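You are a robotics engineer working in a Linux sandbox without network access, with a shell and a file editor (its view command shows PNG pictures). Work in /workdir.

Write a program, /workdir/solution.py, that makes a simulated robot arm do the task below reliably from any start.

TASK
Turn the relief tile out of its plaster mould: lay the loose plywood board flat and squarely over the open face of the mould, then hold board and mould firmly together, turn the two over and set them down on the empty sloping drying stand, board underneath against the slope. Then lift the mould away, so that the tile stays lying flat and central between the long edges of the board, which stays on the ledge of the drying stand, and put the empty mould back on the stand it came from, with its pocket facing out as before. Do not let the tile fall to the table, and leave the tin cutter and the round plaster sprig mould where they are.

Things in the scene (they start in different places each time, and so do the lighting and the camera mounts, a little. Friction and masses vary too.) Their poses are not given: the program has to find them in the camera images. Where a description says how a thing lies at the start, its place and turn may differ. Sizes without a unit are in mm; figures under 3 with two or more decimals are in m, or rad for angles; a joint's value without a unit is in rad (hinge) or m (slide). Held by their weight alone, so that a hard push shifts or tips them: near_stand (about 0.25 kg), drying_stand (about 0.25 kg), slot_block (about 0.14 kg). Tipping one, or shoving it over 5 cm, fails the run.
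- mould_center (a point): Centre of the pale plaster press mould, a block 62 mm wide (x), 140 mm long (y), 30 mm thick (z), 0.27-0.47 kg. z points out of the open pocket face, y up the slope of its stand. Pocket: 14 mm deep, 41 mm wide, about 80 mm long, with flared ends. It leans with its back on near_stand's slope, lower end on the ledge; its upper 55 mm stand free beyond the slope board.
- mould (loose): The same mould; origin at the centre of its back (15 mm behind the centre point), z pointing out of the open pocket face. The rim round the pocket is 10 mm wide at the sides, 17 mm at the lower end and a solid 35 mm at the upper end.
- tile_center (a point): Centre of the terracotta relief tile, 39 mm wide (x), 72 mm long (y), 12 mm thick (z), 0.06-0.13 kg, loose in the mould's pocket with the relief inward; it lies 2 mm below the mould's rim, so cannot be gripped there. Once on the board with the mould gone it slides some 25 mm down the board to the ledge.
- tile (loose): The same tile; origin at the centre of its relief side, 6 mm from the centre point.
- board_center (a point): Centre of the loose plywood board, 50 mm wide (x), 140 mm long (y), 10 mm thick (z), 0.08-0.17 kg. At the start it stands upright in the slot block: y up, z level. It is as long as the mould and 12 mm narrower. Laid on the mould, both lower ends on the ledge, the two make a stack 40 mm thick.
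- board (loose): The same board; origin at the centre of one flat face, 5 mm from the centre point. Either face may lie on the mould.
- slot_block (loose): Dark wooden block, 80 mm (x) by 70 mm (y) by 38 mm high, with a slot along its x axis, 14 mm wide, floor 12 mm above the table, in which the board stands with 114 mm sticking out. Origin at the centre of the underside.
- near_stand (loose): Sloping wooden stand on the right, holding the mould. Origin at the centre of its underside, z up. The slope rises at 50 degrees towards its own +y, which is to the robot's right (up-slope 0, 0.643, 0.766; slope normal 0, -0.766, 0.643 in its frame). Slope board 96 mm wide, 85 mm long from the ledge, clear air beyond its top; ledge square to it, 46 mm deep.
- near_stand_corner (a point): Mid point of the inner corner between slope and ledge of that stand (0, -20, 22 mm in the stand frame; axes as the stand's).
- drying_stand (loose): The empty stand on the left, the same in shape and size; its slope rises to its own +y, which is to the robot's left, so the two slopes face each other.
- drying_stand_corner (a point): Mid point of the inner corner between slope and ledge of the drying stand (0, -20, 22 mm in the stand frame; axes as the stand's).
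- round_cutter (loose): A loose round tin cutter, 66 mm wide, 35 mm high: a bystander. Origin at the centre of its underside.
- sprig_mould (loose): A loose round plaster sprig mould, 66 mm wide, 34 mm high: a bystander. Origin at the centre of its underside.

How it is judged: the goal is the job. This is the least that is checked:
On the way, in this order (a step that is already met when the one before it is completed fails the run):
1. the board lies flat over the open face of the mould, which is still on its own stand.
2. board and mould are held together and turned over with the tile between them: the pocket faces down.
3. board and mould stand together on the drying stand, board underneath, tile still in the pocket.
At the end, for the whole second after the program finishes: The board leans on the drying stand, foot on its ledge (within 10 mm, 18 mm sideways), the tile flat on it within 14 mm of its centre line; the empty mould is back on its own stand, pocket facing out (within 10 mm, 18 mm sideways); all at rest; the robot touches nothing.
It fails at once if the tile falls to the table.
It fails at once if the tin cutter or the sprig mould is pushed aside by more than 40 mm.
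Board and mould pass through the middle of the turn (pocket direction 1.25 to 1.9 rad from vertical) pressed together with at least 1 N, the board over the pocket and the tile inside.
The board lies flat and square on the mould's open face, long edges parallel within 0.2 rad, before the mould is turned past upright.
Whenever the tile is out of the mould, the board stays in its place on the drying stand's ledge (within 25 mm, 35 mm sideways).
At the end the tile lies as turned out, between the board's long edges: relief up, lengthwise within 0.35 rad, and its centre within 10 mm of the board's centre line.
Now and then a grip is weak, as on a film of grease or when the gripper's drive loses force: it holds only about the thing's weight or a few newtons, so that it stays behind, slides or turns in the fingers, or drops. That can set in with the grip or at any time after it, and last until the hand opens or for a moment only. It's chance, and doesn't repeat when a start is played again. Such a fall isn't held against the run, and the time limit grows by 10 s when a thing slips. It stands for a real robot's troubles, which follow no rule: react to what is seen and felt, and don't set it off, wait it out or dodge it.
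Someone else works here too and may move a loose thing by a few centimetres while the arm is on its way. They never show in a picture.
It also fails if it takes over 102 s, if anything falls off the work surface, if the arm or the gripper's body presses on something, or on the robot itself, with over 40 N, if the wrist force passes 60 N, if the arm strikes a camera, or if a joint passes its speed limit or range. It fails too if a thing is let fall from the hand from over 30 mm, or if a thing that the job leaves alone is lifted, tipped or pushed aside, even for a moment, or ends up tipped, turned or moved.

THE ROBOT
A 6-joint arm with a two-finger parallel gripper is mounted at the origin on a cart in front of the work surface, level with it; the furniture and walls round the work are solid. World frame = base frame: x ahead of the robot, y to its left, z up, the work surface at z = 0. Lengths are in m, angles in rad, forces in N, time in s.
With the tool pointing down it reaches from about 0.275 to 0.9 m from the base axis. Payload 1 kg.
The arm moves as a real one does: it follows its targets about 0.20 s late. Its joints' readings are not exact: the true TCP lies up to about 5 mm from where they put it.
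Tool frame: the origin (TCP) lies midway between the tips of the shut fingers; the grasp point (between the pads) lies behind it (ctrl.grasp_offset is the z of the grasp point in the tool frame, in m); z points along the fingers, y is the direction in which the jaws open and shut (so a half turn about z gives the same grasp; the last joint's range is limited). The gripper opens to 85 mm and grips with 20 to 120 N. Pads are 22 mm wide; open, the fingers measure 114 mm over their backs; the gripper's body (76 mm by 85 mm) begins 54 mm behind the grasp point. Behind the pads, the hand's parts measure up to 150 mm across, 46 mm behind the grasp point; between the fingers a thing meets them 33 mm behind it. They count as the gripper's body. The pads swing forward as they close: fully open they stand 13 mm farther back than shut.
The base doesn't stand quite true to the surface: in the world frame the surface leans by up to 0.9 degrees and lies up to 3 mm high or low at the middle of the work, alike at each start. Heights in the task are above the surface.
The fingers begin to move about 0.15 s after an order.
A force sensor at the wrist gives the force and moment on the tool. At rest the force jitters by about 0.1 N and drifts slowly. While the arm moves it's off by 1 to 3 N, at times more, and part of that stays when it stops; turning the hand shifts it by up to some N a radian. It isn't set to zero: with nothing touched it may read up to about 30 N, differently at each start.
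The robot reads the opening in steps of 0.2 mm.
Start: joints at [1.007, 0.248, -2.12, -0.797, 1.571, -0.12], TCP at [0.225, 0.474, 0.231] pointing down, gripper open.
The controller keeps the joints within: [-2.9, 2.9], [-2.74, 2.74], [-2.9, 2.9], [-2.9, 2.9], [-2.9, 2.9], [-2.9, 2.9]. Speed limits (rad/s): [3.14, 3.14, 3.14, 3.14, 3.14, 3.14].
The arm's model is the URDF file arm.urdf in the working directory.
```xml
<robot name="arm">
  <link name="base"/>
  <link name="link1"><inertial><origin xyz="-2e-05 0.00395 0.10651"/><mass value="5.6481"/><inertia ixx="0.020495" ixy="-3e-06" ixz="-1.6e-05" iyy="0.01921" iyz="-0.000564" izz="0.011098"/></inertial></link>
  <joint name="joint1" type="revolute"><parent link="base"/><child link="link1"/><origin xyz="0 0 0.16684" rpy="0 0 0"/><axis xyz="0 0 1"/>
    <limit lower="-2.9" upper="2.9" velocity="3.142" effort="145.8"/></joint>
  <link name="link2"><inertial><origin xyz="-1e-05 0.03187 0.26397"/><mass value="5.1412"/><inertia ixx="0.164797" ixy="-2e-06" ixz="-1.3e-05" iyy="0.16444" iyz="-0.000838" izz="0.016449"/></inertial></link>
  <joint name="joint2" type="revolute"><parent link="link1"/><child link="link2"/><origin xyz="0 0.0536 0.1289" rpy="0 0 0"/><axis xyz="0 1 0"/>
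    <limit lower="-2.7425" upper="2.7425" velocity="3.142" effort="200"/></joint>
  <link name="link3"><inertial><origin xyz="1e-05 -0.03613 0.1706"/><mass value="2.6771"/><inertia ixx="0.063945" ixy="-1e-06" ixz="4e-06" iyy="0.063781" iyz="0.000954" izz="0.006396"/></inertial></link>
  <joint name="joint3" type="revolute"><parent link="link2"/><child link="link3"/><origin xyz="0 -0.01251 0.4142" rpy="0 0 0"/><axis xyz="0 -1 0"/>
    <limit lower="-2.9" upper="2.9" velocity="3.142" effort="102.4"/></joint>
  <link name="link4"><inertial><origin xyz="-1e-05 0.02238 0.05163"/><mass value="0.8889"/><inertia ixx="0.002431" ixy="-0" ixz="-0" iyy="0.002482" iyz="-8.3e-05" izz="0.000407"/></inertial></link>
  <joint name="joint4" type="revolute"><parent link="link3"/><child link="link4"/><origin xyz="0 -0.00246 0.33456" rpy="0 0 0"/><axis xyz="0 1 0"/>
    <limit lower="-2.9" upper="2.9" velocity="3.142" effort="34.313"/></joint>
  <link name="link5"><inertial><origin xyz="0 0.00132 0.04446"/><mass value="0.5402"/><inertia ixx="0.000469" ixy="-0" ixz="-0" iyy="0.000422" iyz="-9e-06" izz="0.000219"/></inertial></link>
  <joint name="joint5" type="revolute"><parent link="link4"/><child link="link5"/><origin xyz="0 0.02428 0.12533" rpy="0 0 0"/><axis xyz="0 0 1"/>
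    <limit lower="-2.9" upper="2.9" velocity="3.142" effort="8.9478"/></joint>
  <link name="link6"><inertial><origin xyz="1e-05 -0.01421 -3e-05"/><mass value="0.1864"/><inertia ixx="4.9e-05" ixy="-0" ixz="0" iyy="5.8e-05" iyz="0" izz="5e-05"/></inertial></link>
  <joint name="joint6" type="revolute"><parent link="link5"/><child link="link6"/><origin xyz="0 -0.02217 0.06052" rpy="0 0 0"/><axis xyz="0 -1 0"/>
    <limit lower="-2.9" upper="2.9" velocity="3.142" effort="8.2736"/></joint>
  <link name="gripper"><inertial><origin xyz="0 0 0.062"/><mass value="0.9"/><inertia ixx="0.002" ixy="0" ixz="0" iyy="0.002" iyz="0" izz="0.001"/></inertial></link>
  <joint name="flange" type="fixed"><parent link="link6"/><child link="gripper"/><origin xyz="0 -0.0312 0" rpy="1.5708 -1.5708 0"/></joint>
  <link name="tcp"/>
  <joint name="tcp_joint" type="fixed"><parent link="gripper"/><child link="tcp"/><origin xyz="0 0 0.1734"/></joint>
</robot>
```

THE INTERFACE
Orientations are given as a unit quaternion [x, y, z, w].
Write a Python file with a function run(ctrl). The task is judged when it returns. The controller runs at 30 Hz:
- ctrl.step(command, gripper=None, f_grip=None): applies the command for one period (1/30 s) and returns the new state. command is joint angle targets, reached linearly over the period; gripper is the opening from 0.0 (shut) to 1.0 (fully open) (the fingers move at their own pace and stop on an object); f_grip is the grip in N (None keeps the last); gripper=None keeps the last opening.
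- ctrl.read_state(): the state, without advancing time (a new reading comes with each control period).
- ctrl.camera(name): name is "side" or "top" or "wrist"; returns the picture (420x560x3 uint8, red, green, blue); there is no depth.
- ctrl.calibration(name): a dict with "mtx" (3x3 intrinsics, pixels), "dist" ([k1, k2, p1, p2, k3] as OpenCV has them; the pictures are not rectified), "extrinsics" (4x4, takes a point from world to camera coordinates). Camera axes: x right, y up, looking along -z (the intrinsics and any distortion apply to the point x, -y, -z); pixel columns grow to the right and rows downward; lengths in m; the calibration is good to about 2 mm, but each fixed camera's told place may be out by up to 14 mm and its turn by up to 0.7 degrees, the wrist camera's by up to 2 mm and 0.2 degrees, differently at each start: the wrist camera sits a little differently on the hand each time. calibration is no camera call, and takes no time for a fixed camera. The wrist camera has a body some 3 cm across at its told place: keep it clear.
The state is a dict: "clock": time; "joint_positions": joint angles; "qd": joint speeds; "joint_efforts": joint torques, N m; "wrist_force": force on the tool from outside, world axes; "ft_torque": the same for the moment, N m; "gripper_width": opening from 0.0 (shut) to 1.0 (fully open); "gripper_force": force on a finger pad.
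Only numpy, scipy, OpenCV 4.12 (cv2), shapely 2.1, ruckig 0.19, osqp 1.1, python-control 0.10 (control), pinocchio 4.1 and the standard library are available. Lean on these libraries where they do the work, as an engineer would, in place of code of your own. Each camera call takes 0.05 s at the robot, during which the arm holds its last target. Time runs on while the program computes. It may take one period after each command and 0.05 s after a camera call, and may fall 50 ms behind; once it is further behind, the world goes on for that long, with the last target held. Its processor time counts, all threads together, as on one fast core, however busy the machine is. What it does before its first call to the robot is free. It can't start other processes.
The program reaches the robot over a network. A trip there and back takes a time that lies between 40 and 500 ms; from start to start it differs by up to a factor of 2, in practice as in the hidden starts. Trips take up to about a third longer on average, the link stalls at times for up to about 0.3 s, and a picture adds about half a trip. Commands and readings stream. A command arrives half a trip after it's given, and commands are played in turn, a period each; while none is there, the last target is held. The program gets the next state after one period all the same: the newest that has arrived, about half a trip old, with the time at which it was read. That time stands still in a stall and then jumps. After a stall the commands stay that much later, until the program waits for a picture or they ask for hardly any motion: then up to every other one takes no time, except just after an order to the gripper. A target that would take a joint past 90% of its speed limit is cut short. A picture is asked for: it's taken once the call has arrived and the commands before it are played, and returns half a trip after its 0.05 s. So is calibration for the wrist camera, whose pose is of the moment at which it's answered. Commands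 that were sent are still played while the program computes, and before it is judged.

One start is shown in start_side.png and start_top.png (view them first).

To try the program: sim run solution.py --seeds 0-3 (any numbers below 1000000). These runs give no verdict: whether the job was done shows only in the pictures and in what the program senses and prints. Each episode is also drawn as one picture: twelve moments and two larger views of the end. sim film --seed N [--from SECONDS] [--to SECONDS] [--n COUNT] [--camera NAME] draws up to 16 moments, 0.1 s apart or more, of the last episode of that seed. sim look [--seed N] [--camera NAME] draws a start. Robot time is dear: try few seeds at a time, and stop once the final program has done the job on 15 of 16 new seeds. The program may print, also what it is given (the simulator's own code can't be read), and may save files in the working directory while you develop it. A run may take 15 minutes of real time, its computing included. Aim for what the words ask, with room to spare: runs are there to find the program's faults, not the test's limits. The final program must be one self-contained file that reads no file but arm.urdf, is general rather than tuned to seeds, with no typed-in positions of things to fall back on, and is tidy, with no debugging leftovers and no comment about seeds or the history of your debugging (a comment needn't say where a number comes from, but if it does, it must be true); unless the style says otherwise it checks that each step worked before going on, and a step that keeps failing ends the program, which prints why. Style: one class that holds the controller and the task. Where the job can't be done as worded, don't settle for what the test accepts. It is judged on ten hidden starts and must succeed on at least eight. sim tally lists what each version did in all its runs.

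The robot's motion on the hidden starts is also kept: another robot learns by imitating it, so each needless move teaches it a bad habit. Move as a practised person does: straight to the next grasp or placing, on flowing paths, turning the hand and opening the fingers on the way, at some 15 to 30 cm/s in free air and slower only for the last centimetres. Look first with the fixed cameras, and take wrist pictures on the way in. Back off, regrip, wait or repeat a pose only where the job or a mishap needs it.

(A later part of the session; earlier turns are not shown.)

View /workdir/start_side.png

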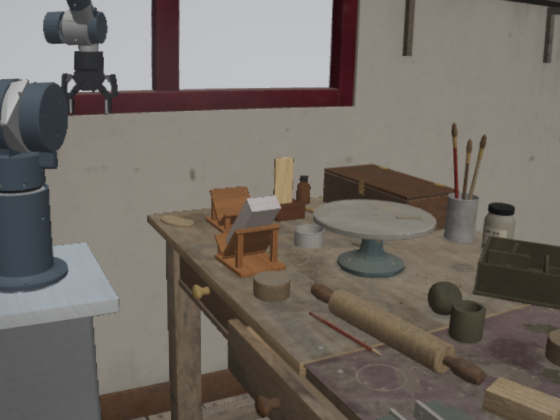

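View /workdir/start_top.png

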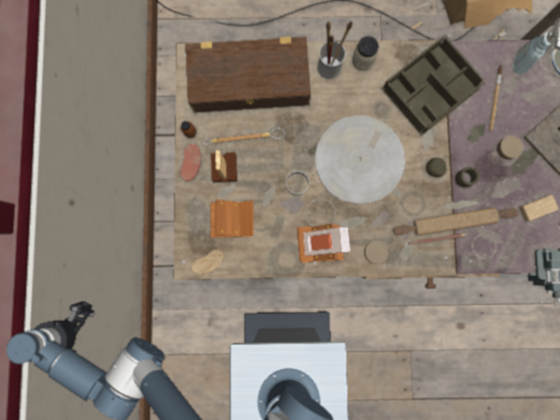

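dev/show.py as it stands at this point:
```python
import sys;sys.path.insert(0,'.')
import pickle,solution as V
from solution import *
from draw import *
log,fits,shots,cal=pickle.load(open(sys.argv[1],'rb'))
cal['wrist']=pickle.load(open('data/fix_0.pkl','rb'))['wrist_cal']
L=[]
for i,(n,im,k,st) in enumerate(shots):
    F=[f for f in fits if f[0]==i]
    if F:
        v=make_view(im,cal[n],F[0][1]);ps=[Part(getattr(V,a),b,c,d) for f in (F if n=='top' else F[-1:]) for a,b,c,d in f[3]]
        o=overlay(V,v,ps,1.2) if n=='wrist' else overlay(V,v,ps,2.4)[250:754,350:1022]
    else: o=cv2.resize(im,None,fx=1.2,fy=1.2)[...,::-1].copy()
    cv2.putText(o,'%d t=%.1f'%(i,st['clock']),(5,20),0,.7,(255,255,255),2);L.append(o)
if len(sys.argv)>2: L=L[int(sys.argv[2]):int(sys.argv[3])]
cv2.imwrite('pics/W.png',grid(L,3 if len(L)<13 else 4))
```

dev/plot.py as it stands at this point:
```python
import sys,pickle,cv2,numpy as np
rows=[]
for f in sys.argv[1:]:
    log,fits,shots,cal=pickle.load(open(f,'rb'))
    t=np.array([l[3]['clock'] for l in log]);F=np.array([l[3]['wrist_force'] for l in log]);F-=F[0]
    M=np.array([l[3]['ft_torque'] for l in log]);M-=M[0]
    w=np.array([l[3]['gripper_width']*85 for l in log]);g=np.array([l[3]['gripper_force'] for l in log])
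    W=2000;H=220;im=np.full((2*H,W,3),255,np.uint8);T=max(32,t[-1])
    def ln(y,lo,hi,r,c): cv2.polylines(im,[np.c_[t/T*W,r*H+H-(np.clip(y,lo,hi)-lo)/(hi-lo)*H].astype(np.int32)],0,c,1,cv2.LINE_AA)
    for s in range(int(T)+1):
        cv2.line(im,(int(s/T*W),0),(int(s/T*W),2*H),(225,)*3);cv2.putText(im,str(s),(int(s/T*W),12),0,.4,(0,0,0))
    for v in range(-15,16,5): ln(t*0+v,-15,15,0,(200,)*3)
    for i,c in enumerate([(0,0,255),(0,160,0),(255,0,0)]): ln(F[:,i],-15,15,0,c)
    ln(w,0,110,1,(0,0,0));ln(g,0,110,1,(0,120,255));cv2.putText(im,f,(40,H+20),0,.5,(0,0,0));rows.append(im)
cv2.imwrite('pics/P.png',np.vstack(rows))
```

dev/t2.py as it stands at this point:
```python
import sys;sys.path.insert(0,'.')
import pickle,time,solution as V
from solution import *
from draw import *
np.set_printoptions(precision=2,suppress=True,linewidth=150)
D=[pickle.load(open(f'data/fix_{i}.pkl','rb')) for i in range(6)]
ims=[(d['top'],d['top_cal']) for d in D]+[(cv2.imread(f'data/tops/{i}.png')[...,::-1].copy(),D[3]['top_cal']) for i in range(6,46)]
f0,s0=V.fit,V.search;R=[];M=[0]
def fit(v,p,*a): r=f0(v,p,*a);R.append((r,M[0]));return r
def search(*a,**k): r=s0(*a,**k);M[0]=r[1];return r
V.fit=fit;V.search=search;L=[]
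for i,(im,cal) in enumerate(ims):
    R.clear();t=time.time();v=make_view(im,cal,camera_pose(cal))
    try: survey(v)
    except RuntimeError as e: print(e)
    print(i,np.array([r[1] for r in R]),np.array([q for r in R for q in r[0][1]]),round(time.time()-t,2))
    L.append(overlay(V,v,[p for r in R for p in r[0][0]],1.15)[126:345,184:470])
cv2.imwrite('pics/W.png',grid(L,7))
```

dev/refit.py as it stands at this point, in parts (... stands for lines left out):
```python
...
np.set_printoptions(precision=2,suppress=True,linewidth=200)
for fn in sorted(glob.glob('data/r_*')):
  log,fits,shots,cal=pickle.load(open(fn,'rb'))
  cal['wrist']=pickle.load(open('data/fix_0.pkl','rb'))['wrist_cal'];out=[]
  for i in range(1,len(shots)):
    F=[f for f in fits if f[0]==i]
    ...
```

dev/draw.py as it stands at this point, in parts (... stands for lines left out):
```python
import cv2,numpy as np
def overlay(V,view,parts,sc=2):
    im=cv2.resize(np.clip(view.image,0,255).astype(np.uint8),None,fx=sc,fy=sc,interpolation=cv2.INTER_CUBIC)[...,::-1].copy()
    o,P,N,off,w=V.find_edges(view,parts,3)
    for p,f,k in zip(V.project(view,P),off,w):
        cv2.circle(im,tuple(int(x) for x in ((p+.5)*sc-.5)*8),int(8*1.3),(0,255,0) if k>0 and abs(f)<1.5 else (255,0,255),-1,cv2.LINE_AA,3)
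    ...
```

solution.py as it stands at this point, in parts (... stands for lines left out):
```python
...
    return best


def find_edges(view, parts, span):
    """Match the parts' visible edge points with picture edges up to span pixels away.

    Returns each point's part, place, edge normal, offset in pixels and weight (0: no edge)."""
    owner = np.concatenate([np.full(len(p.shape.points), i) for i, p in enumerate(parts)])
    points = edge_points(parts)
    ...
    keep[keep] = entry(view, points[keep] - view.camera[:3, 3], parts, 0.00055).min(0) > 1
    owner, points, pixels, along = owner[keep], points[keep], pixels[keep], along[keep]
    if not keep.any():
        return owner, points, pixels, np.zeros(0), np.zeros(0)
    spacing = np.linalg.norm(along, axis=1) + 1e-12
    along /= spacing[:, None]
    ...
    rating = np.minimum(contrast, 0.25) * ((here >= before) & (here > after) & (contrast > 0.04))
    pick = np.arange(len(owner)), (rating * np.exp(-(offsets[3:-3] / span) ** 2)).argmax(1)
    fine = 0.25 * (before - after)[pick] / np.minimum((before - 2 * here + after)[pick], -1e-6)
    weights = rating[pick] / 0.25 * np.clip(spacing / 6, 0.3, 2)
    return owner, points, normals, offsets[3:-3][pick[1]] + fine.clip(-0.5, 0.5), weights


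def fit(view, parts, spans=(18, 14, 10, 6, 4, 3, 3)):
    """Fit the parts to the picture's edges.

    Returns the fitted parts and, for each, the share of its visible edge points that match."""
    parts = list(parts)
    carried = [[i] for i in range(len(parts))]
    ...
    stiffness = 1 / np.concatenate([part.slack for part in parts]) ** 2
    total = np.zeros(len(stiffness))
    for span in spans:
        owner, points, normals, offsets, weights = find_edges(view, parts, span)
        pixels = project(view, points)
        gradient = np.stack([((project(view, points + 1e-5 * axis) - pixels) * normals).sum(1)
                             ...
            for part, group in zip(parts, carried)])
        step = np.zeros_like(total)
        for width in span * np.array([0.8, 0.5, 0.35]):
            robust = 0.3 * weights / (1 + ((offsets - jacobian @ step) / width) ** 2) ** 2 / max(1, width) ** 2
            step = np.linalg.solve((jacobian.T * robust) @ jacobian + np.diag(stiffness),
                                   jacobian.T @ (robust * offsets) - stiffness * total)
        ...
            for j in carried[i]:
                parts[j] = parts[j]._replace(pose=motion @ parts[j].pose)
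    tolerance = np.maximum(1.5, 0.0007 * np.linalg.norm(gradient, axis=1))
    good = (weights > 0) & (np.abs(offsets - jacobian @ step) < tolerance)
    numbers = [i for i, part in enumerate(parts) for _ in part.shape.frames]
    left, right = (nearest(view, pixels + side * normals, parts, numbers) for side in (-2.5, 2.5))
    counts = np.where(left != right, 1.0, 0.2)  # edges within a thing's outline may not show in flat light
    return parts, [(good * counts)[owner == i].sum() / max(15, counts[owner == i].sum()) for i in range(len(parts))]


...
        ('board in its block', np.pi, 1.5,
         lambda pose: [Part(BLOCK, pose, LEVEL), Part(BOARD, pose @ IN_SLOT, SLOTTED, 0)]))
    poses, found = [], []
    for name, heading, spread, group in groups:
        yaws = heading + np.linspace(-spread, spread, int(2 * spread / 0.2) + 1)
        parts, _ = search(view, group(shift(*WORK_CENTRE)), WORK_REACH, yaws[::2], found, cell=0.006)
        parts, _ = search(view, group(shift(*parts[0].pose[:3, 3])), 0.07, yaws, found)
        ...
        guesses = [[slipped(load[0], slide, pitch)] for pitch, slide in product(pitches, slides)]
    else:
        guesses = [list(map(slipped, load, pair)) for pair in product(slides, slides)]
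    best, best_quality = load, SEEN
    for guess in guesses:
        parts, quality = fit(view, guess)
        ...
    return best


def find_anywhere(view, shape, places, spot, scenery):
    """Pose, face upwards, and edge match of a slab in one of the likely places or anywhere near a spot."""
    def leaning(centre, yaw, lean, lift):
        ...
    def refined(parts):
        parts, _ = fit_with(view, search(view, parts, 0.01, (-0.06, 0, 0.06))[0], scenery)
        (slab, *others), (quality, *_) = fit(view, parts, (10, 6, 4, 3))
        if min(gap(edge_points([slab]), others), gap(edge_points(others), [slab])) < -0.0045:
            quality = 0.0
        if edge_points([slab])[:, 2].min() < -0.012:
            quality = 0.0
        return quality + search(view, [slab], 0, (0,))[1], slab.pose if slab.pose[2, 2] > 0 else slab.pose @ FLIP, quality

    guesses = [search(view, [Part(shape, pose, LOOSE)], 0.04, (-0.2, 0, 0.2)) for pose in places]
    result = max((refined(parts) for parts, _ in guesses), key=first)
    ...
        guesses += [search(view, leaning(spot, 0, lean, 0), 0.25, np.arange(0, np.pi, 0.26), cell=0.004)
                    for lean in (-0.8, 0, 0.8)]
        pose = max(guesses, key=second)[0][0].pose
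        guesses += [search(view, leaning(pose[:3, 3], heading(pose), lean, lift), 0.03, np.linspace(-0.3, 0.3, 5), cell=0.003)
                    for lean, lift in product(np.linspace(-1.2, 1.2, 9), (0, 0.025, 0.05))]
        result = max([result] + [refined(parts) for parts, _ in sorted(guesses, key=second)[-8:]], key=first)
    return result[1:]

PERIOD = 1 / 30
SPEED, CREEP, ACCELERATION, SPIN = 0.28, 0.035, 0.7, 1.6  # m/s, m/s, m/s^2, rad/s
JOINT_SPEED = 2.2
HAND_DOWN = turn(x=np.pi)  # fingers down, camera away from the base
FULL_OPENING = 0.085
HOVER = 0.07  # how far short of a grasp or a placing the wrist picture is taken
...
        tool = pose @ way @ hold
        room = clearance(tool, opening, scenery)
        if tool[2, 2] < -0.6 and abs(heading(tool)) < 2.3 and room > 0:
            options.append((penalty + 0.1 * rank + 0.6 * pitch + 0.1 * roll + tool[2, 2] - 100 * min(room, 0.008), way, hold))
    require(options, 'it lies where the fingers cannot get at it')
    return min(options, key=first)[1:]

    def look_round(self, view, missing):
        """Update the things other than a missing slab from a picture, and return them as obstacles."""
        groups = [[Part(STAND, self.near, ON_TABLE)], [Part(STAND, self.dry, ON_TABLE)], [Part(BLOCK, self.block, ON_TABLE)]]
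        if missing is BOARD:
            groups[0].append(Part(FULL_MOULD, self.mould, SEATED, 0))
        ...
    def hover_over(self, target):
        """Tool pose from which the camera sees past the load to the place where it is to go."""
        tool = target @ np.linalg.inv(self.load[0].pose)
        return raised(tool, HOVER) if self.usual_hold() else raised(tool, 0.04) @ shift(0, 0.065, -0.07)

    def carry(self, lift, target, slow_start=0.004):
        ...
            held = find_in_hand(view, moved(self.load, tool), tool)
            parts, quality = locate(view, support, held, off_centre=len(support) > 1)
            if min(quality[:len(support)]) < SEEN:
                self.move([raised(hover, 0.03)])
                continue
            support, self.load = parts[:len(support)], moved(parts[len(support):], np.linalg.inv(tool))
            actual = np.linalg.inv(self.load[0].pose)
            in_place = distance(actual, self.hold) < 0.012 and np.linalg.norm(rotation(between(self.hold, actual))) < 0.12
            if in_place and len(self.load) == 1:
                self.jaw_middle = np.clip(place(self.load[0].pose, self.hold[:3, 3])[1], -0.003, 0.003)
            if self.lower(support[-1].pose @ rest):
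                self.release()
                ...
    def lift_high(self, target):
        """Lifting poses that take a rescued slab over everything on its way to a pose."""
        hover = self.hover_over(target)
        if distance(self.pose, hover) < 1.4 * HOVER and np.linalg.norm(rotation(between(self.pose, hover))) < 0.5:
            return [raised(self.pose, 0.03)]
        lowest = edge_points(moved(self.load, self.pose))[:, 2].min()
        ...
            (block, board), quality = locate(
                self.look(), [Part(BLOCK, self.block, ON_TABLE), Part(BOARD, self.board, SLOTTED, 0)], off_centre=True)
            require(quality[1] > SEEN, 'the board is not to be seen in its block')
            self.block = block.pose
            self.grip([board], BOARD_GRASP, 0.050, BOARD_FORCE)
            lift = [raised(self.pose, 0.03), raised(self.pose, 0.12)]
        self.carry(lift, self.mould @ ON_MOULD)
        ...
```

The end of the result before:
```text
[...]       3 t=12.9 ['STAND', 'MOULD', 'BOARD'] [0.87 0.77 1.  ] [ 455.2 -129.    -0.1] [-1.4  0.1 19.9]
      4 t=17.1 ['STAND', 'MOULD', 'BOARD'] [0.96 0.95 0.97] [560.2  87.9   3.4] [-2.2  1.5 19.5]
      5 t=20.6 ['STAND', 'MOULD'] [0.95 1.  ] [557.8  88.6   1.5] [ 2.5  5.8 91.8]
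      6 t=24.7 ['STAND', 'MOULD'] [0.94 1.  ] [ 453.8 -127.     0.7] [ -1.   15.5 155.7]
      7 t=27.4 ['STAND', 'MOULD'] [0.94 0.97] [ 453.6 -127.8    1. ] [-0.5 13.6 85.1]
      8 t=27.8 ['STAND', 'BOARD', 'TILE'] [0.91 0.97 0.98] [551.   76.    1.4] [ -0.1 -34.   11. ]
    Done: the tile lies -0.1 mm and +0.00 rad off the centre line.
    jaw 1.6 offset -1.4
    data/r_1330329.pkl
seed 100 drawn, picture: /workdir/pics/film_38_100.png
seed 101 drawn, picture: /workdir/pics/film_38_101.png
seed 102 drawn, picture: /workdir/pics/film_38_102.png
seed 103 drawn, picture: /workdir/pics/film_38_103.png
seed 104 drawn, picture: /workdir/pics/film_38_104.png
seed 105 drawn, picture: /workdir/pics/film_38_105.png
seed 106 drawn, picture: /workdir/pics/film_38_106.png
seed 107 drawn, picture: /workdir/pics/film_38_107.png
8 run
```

```bash
cd /workdir; python dev/show.py data/r_1333662.pkl 2 8; cp pics/W.png pics/A.png; python dev/show.py data/r_1341176.pkl 2 8;cp pics/W.png pics/B.png; python dev/show.py data/r_1330329.pkl 1 4; python -c "
import cv2,numpy as np
cv2.imwrite('pics/W.png',np.vstack([cv2.imread('pics/A.png'),cv2.imread('pics/W.png')]))"; python dev/plot.py data/r_1341176.pkl data/r_1333662.pkl
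```

View /workdir/pics/W.png

View /workdir/pics/B.png

View /workdir/pics/P.png

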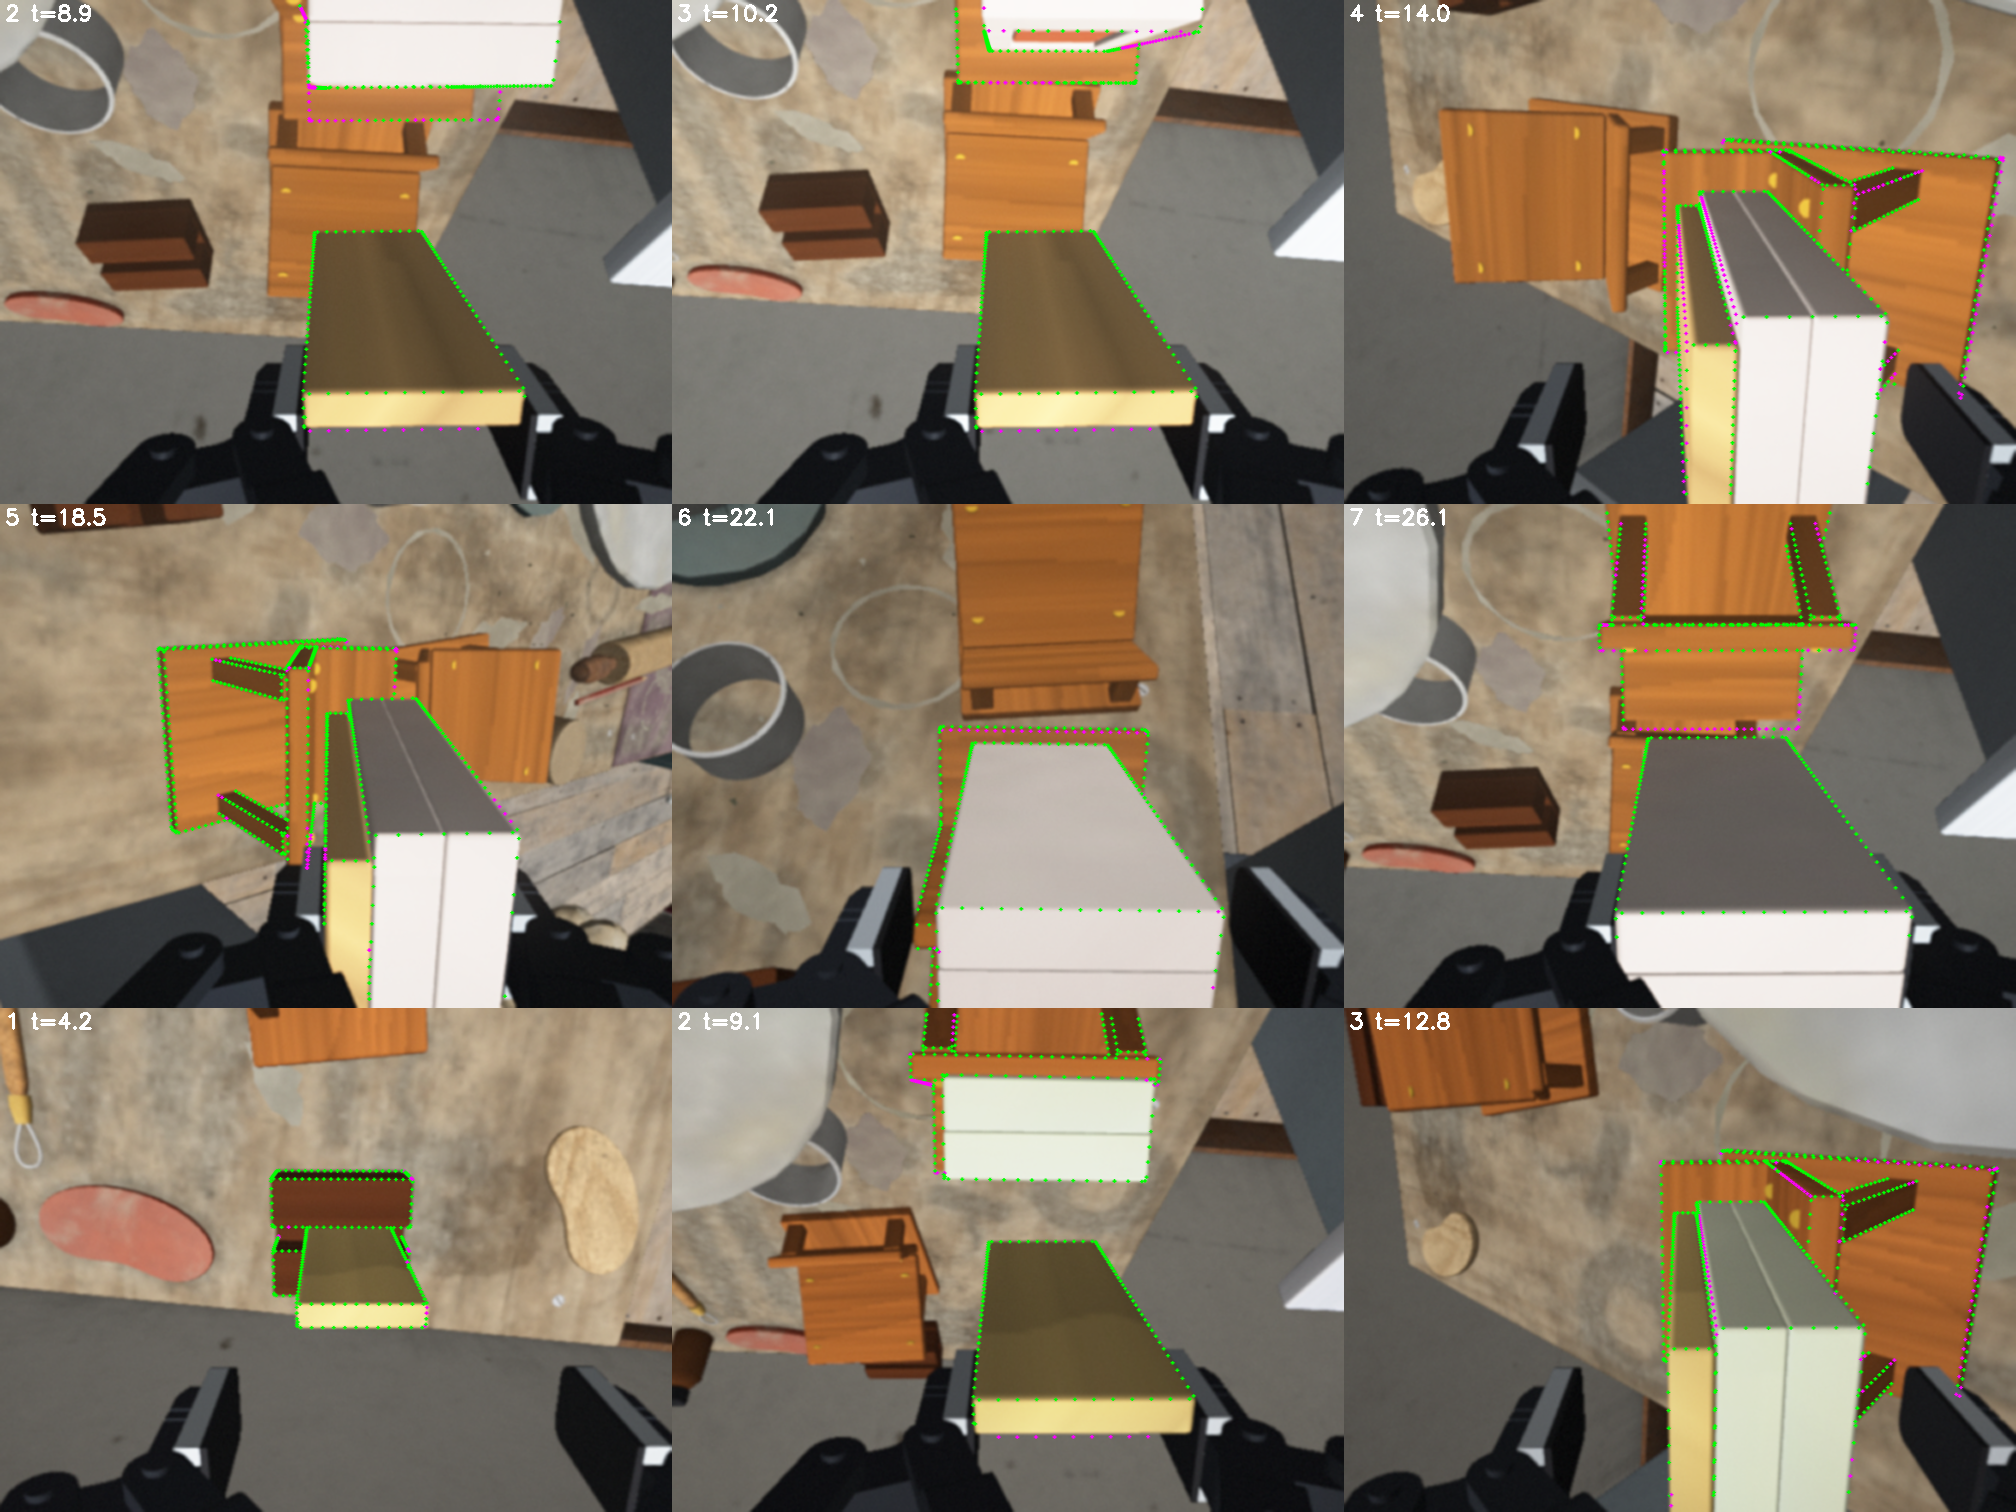

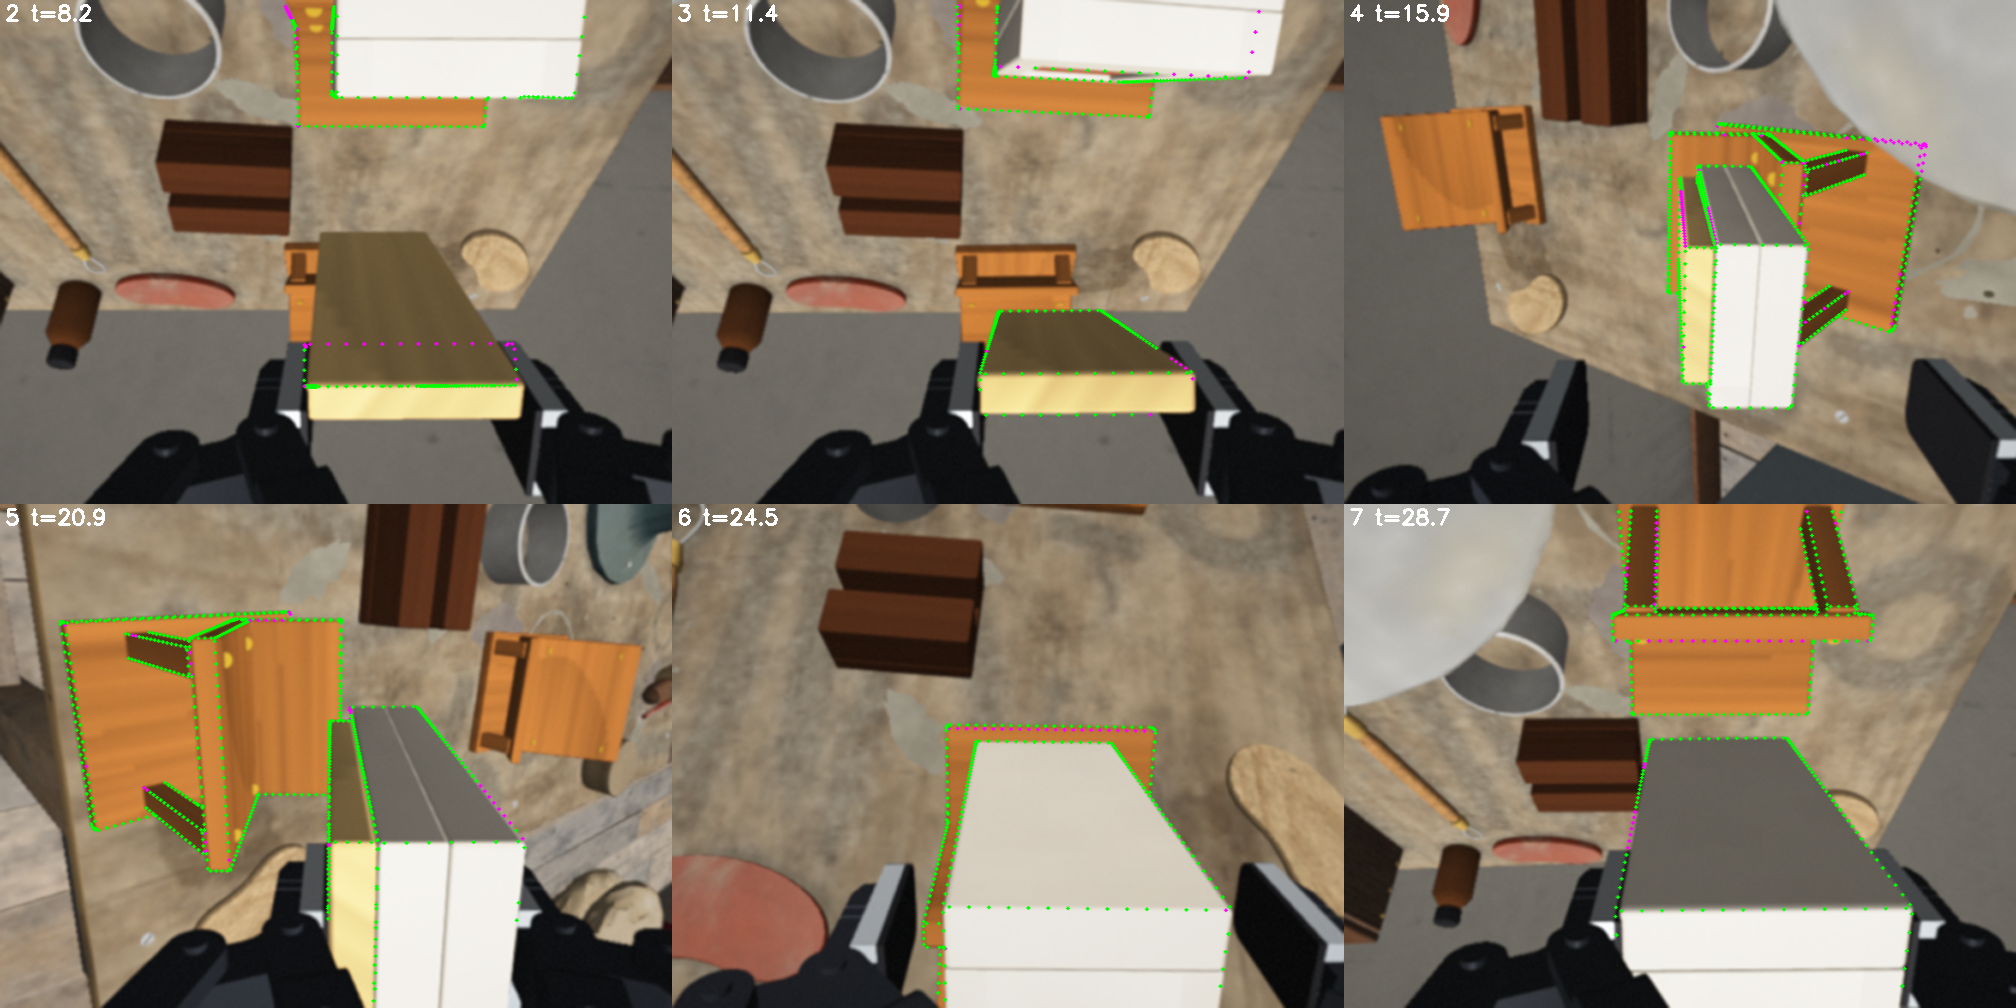

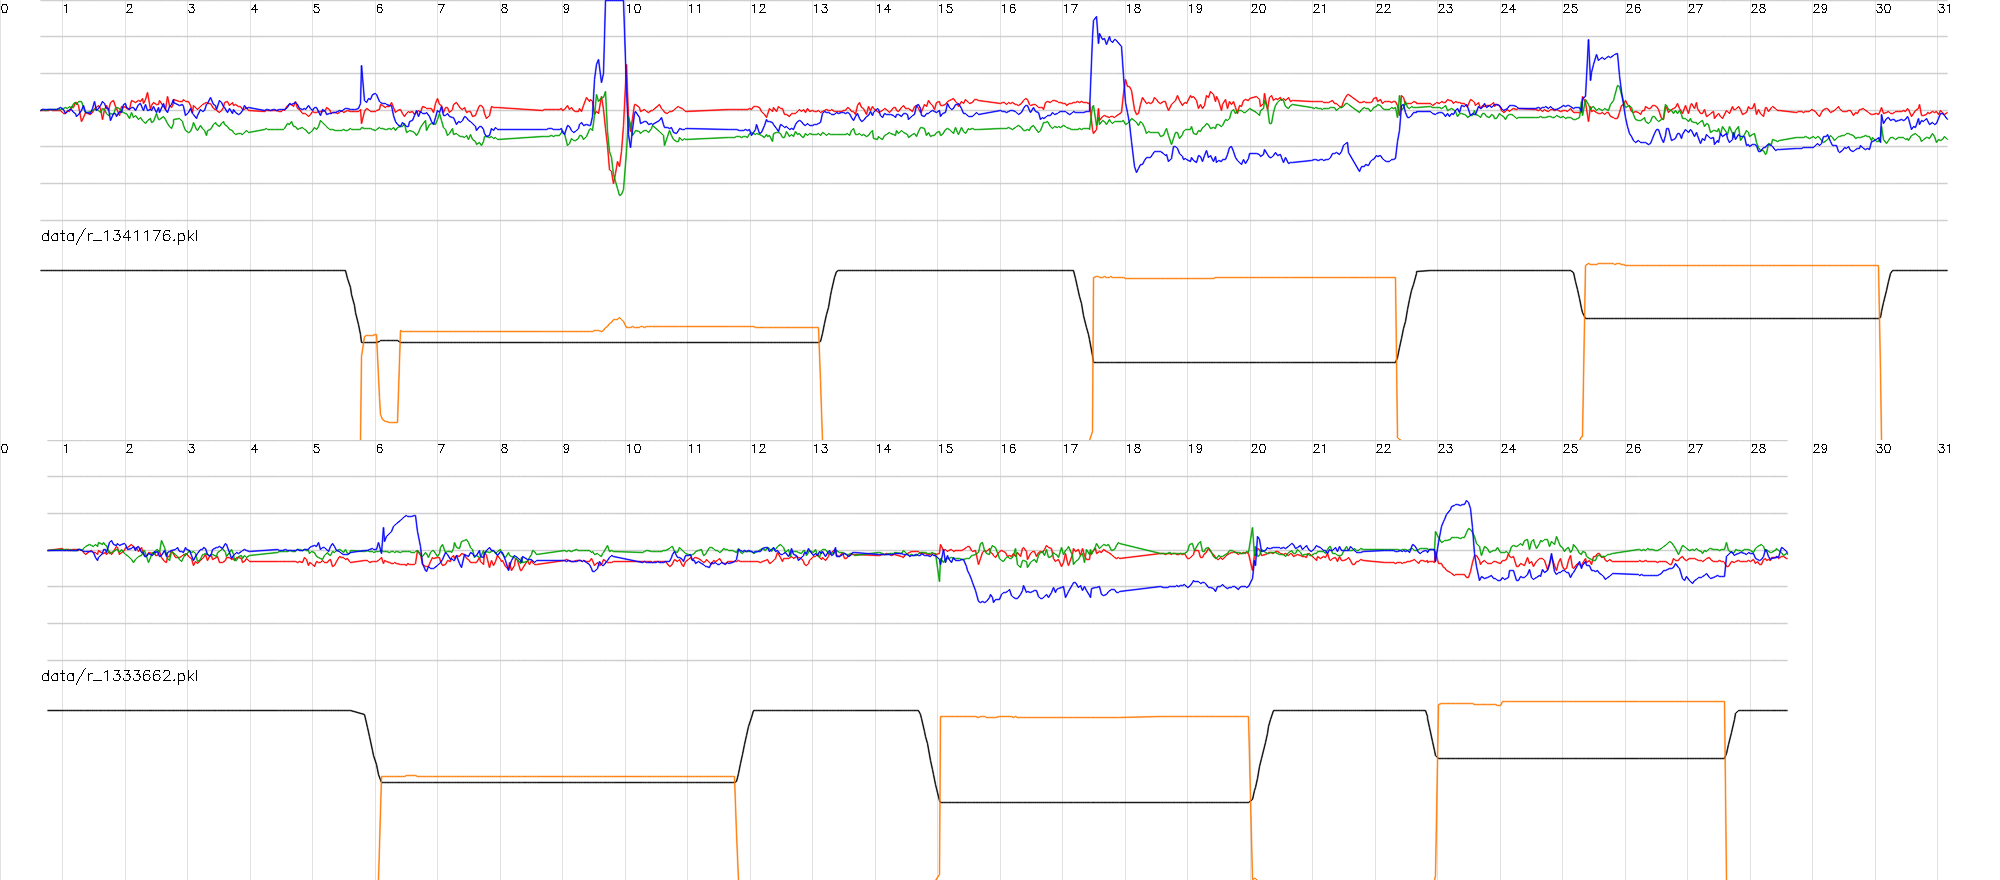

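```bash
cd /workdir; python - <<'E'
s=open('dev/vision.py').read()
def rep(a,b):
    global s
    assert a in s,a
    s=s.replace(a,b)
rep('''Returns each point's part, place, edge normal, offset in pixels and weight (0: no edge)."""''','''Returns for each point its part, its place, the edge's normal, the offset in pixels,
    the contrast found (0 to 1) and a weight for the length of edge it stands for."""''')
rep("return owner, points, pixels, np.zeros(0), np.zeros(0)","return owner, points, pixels, *np.zeros((3, 0))")
rep('''    weights = rating[pick] / 0.25 * np.clip(spacing / 6, 0.3, 2)
    return owner, points, normals, offsets[3:-3][pick[1]] + fine.clip(-0.5, 0.5), weights''','''    found = offsets[3:-3][pick[1]] + fine.clip(-0.5, 0.5)
    return owner, points, normals, found, rating[pick] / 0.25, np.clip(spacing / 6, 0.2, 2)''')
rep("offsets, weights = find_edges","offsets, contrasts, lengths = find_edges")
rep("robust = 0.3 * weights / (1 + ((offsets - jacobian @ step) / width) ** 2) ** 2 / max(1, width) ** 2","misfit = (offsets - jacobian @ step) / width\n            robust = 0.3 * contrasts * lengths / (1 + misfit ** 2) ** 2 / max(1, width) ** 2")
rep("good = (weights > 0)","good = (contrasts > 0)")
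rep("counts = np.where(left != right, 1.0, 0.2)  # edges within a thing's outline may not show in flat light","counts = lengths * np.where(left != right, 1.0, 0.2)  # edges within an outline may not show in flat light")
rep("max(15, counts","max(8, counts")
rep("the share of its visible edge points that match","the share of its visible edges that match")
a=s.index("    best, best_quality = load, SEEN");b=s.index("def find_anywhere")
s=s[:a]+'''    results = []
    for guess in guesses:
        parts, quality = fit(view, guess)
        if not results and min(quality) > 0.8:
            return parts
        results.append((np.mean(quality) + colour_match(view, parts) + (0.0 if results else 0.1), parts))
        if min(quality) > 0.9 and results[-1][0] > 1.7:
            break
    return max(results, key=first)[1]


'''+s[b:]
rep('''def find_edges(''','''def colour_match(view, parts):
    return search(view, parts, 0, (0,))[1]


def find_edges(''')
rep('''        if min(gap(edge_points([slab]), others), gap(edge_points(others), [slab])) < -0.0045:
            quality = 0.0
        if edge_points([slab])[:, 2].min() < -0.012:
            quality = 0.0
        return quality + search(view, [slab], 0, (0,))[1], slab.pose if slab.pose[2, 2] > 0 else slab.pose @ FLIP, quality
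''','''        points = edge_points([slab])
        if min(gap(points, others), gap(edge_points(others), [slab]), points[:, 2].min() + 0.008) < -0.0045:
            quality = 0.0  # it would be inside the bench or another thing
        return quality + colour_match(view, [slab]), slab.pose if slab.pose[2, 2] > 0 else slab.pose @ FLIP, quality
''')
rep('''        guesses += [search(view, leaning(pose[:3, 3], heading(pose), lean, lift), 0.03, np.linspace(-0.3, 0.3, 5), cell=0.003)
''','''        yaws = np.linspace(-0.3, 0.3, 5)
        guesses += [search(view, leaning(pose[:3, 3], heading(pose), lean, lift), 0.03, yaws, cell=0.003)
''')
rep('''    for name, heading, spread, group in groups:
        yaws = heading +''','''    for name, middle, spread, group in groups:
        yaws = middle +''')
open('dev/vision.py','w').write(s)
s=open('dev/task.py').read()
rep('''        return raised(tool, HOVER) if self.usual_hold() else raised(tool, 0.04) @ shift(0, 0.065, -0.07)''','''        if not self.usual_hold():
            return raised(tool, 0.04) @ shift(0, 0.065, -HOVER)
        return target @ shift(0, HOVER, np.sign(target[2, 2]) * HOVER / 2) @ np.linalg.inv(self.load[0].pose)''')
rep("self.move([raised(hover, 0.03)])","self.move([hover @ shift(z=-0.03)])")
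rep('''            self.block = block.pose
''','''            # What the top camera had wrong about the block, it has wrong about the stands too.
            error = shift(*np.clip(block.pose[:2, 3] - self.block[:2, 3], -0.025, 0.025))
            self.block, self.near, self.dry, self.mould = block.pose, *(error @ [self.near, self.dry, self.mould])
''')
rep("< 1.4 * HOVER and","< 1.6 * HOVER and")
rep('''            options.append((penalty + 0.1 * rank + 0.6 * pitch + 0.1 * roll + tool[2, 2] - 100 * min(room, 0.008), way, hold))''','''            cost = penalty + 0.1 * rank + 0.6 * pitch + 0.1 * roll + tool[2, 2] - 100 * min(room, 0.008)
            options.append((cost, way, hold))''')
rep('''        groups = [[Part(STAND, self.near, ON_TABLE)], [Part(STAND, self.dry, ON_TABLE)], [Part(BLOCK, self.block, ON_TABLE)]]''','''        things = (STAND, self.near), (STAND, self.dry), (BLOCK, self.block)
        groups = [[Part(shape, pose, ON_TABLE)] for shape, pose in things]''')
rep('''            actual = np.linalg.inv(self.load[0].pose)
            in_place = distance(actual, self.hold) < 0.012 and np.linalg.norm(rotation(between(self.hold, actual))) < 0.12''','''            slip = self.load[0].pose @ self.hold
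            in_place = np.linalg.norm(slip[:3, 3]) < 0.012 and np.linalg.norm(rotation(slip)) < 0.12''')
rep("place(self.load[0].pose, self.hold[:3, 3])[1]","slip[1, 3]")
rep("JOINT_SPEED = 2.2\n","JOINT_SPEED = 2.2  # rad/s\n")
open('dev/task.py','w').write(s)
E
cat dev/vision.py dev/task.py > solution.py; sed -i 's/o,P,N,off,w=/o,P,N,off,w,_=/' dev/draw.py
cat > dev/inh.py <<'E'
import sys;sys.path.insert(0,'.')
import pickle,glob,time,solution as V
from solution import *
np.set_printoptions(precision=2,suppress=True,linewidth=200)
d=pickle.load(open('data/fix_0.pkl','rb'));wc=d['wrist_cal']
class C:
    def read_state(s): return d['state']
    def calibration(s,n): return wc
T=TileTurner(C())
for fn in sorted(glob.glob('data/r_*')):
  log,fits,shots,cal=pickle.load(open(fn,'rb'));out=[]
  for i,(n,im,k,st) in enumerate(shots):
    w=st['gripper_width']*85
    if n!='wrist' or st['gripper_force']<20: continue
    tool=T.forward(st['joint_positions']);v=make_view(im,wc,tool@T.hand_eye)
    hold=STACK_GRASP if w<44 else BOARD_GRASP if w<55 else MOULD_GRASP;P=tool@np.linalg.inv(hold)
    load=[Part(MOULD,P,IN_HAND),Part(BOARD,P@ON_MOULD,IN_HAND)] if w<44 else [Part(BOARD if w<55 else MOULD,P,IN_HAND)]
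    t=time.time();p=find_in_hand(v,load,tool);t=time.time()-t;slip=between(tool,p[0].pose)@hold
    out.append('%d:%s c%.2f d%.0f a%.2f %.1fs |'%(i,np.array(fit(v,p,(3,))[1]),colour_match(v,p),np.linalg.norm(slip[:3,3])*1000,np.linalg.norm(rotation(slip)),t))
  print(fn[-11:-4],*out)
E
OMP_NUM_THREADS=1 python dev/inh.py; python dev/refit.py;  OMP_NUM_THREADS=1 python dev/t2.py | grep -c seen
```

```text
1308710 2:[0.99] c0.90 d2 a0.00 0.0s | 4:[0.95 1.  ] c0.51 d1 a0.01 0.0s | 6:[0.95] c0.34 d2 a0.01 0.0s |
1312753 2:[0.99] c0.69 d2 a0.00 0.0s | 4:[0.93 0.94] c0.41 d1 a0.02 0.0s | 8:[1.] c0.22 d1 a0.01 0.0s |
1317210 2:[0.96] c0.91 d2 a0.00 0.0s | 4:[0.95 1.  ] c0.69 d1 a0.01 0.0s | 6:[1.] c0.80 d2 a0.01 0.0s |
1323810 2:[1.] c0.89 d1 a0.01 0.0s | 4:[0.92 0.97] c0.57 d2 a0.01 0.0s | 6:[0.76] c0.31 d2 a0.01 1.2s |
1330329 2:[0.87] c0.82 d2 a0.00 0.0s | 4:[0.96 0.98] c0.56 d1 a0.01 0.0s | 6:[0.99] c0.35 d2 a0.01 0.0s |
1331520 5:[0.56] c0.66 d18 a0.20 0.9s | 8:[0.27 0.53] c-0.08 d7 a0.02 0.3s | 10:[0.95 0.99] c0.65 d2 a0.02 0.0s | 12:[1.] c0.77 d2 a0.01 0.0s |
1333662 2:[0.94] c0.79 d2 a0.01 0.0s | 3:[0.86] c0.70 d2 a0.01 0.0s | 5:[0.97 0.98] c0.59 d2 a0.02 0.0s | 7:[1.] c0.73 d3 a0.01 0.0s |
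1334220 4:[1.] c0.70 d1 a0.01 0.0s | 6:[1. 1.] c0.62 d0 a0.02 0.0s | 8:[1.] c-0.06 d1 a0.00 0.0s |
1334689 2:[0.96] c0.92 d2 a0.00 0.0s | 4:[0.95 0.95] c0.42 d2 a0.01 0.0s | 6:[1.] c-0.07 d2 a0.01 0.0s |
1341176 2:[0.88] c0.63 d2 a0.01 0.0s | 3:[0.64] c0.54 d6 a0.22 1.4s | 5:[0.95 0.94] c0.47 d4 a0.01 0.0s | 7:[0.93] c0.54 d3 a0.01 0.0s |
1342123 2:[0.8] c0.78 d2 a0.01 0.0s | 4:[0.96 1.  ] c0.44 d2 a0.01 0.0s | 6:[0.99] c0.44 d2 a0.01 0.0s |
1344934 7:[0.81] c0.77 d28 a0.73 0.9s | 9:[0.89 1.  ] c0.34 d1 a0.02 0.0s | 11:[0.95] c0.16 d1 a0.01 0.0s |
1348246 2:[0.98] c0.68 d2 a0.01 0.0s | 4:[0.92 1.  ] c0.47 d1 a0.01 0.0s | 6:[0.94] c0.10 d2 a0.01 0.0s |
1354856 4:[0.98 0.72] c0.37 d5 a0.01 0.3s | 6:[0.99] c0.61 d2 a0.02 0.0s |
1356784 2:[0.97] c0.78 d2 a0.01 0.0s | 4:[0.96 1.  ] c0.62 d1 a0.02 0.0s | 6:[1.] c0.76 d1 a0.01 0.0s |
1359910 2:[1.] c0.84 d3 a0.01 0.0s | 6:[0.95 1.  ] c0.55 d1 a0.01 0.0s | 8:[0.99] c0.79 d2 a0.00 0.0s |
1360653 2:[0.99] c0.78 d2 a0.01 0.0s | 4:[0.97 1.  ] c0.65 d1 a0.02 0.0s | 9:[0.92] c0.84 d3 a0.07 0.0s |
1360751 2:[0.94] c0.38 d3 a0.01 0.0s | 4:[0.98 1.  ] c0.38 d2 a0.01 0.0s | 6:[0.97] c0.28 d1 a0.01 0.0s |
1362368 2:[1.] c0.79 d2 a0.01 0.0s | 4:[0.99 1.  ] c0.67 d1 a0.02 0.0s | 6:[1.] c0.81 d2 a0.01 0.0s |
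1308710 [1.   0.99] [0.93 1.   0.99] [0.87 0.99 1.  ] [0.95 0.96 1.  ] [0.94 1.  ] [0.96 1.  ] [0.79 0.99] [0.93 0.9  0.95]
1312753 [0.96 0.96] [0.99 1.   0.98] [0.93 0.91 1.  ] [0.97 0.93 0.94] [0.93 1.  ] [0.] [0.99 0.37 0.3  0.28 0.97] [0.93 0.99] [0.95 0.96] [0.99 0.99 0.9 ]
1317210 [0.94 0.98] [0.98 1.   0.96] [0.84 0.9  1.  ] [0.97 0.95 1.  ] [0.93 1.  ] [0.98 1.  ] [0.93 0.99] [0.96 0.96 0.97]
1323810 [0.97 0.94] [0.97 1.   1.  ] [0.93 1.   1.  ] [0.97 0.93 0.97] [0.91 1.  ] [0.97 1.  ] [0.7  0.98] [0.9  0.96 0.97]
1330329 [0.97 0.96] [0.81 1.   0.87] [0.9  0.89 0.98] [0.95 0.97 0.98] [0.94 1.  ] [0.93 1.  ] [0.94 0.97] [0.91 0.97 0.97]
1331520 [0.98 0.87] [0.64 0.96 0.98 0.63 0.  ] [1.   0.92 0.98 0.77 0.96 0.48] [0.91 0.24 0.   0.8  0.28 0.11] [0.97 0.79 0.99] [0.03 0.96 0.83 0.62 0.  ] [1.   0.5  0.69 0.16 0.45] [0.87 0.98 0.99] [0.97 0.98 0.95] [0.96 0.96 0.99] [0.93 1.  ] [0.91 1.  ] [0.85 0.99] [0.88 0.96 0.98]
1333662 [1.   0.95] [0.57 0.99 0.94] [0.78 0.77 0.86] [0.66 0.95 0.94] [0.91 0.97 0.98] [0.92 1.  ] [0.7 1. ] [0.94 0.99] [0.99 0.96 0.97]
1334220 [0.94 0.99] [0.59 0.   0.23 0.86 0.  ] [0.68 0.   0.15 0.81 0.  ] [0.96 1.   1.  ] [0.84 0.91 1.  ] [0.97 1.   1.  ] [0.91 1.  ] [0.98 1.  ] [0.93 0.97] [0.99 0.97 0.97]
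1334689 [1.   0.97] [0.93 0.92 0.96] [0.88 0.96 0.99] [0.93 0.96 0.97] [0.92 1.  ] [0.93 1.  ] [0.92 0.98] [0.94 0.94 0.98]
1341176 [0.95 0.91] [0.94 1.   0.74] [0.92 0.85 0.89] [0.85 0.94 0.94] [0.98 0.94 0.99] [0.94 1.  ] [0.94 0.93] [0.95 0.98] [0.83 0.89 0.95]
1342123 [1.   0.97] [0.94 1.   0.82] [0.95 0.88 1.  ] [0.93 0.96 1.  ] [0.94 1.  ] [0.95 0.99] [0.93 0.99] [0.92 0.99 0.95]
1344934 [0.99 0.94] [0.14 0.95 0.88 0.2  0.91 0.34] [0.31 0.22 0.16 0.14 0.58 0.27] [0.14 0.95 0.77 0.19 0.97 0.34] [0.98 0.58 0.51 0.23 0.   0.34] [0.87 0.98 0.98] [0.98 0.94 1.  ] [0.97 0.97 1.  ] [0.93 1.  ] [0.97 0.97] [0.95 0.97] [0.92 0.96 0.96]
1348246 [0.99 0.93] [0.96 1.   0.98] [0.96 0.91 1.  ] [0.95 0.92 1.  ] [0.92 1.  ] [0.98 1.  ] [0.95 0.98] [0.95 0.98 0.97]
1354856 [0.28 0.28] [0.95 1.   0.05] [0.95 0.7  0.34] [0.94 0.98 0.59] [0.47 0.   1.  ] [0.91 0.98] [0.93 0.98]
1356784 [0.83 0.98] [0.95 1.   0.96] [0.94 0.9  1.  ] [0.85 0.97 1.  ] [0.93 1.  ] [0.98 1.  ] [0.94 0.99] [0.86 0.88 0.97]
1359910 [0.98 0.92] [0.92 1.   1.  ] [0.91 0.92 1.  ] [0.96 0.96 0.97] [0.96 0.91 1.  ] [0.98 0.95 1.  ] [0.93 0.98] [0.97 0.99] [0.9  0.98] [0.89 0.93 0.98]
1360653 [0.98 0.96] [0.92 1.   0.99] [0.93 0.97 0.98] [0.87 0.92 1.  ] [0.93 1.  ] [0.28] [0.27 0.24 0.71 1.   0.18] [0.86 0.92] [0.88 0.99] [0.98 0.87 0.97]
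1360751 [0.96 0.91] [0.99 1.   0.9 ] [0.96 1.   1.  ] [0.98 1.   1.  ] [0.93 1.  ] [0.94 1.  ] [0.95 0.97] [0.89 0.88 0.95]
1362368 [0.99 0.97] [0.98 1.   1.  ] [0.91 0.9  1.  ] [0.9  0.97 1.  ] [0.67 1.  ] [0.97 1.  ] [0.95 0.99] [0.96 0.81 0.97]
0
```

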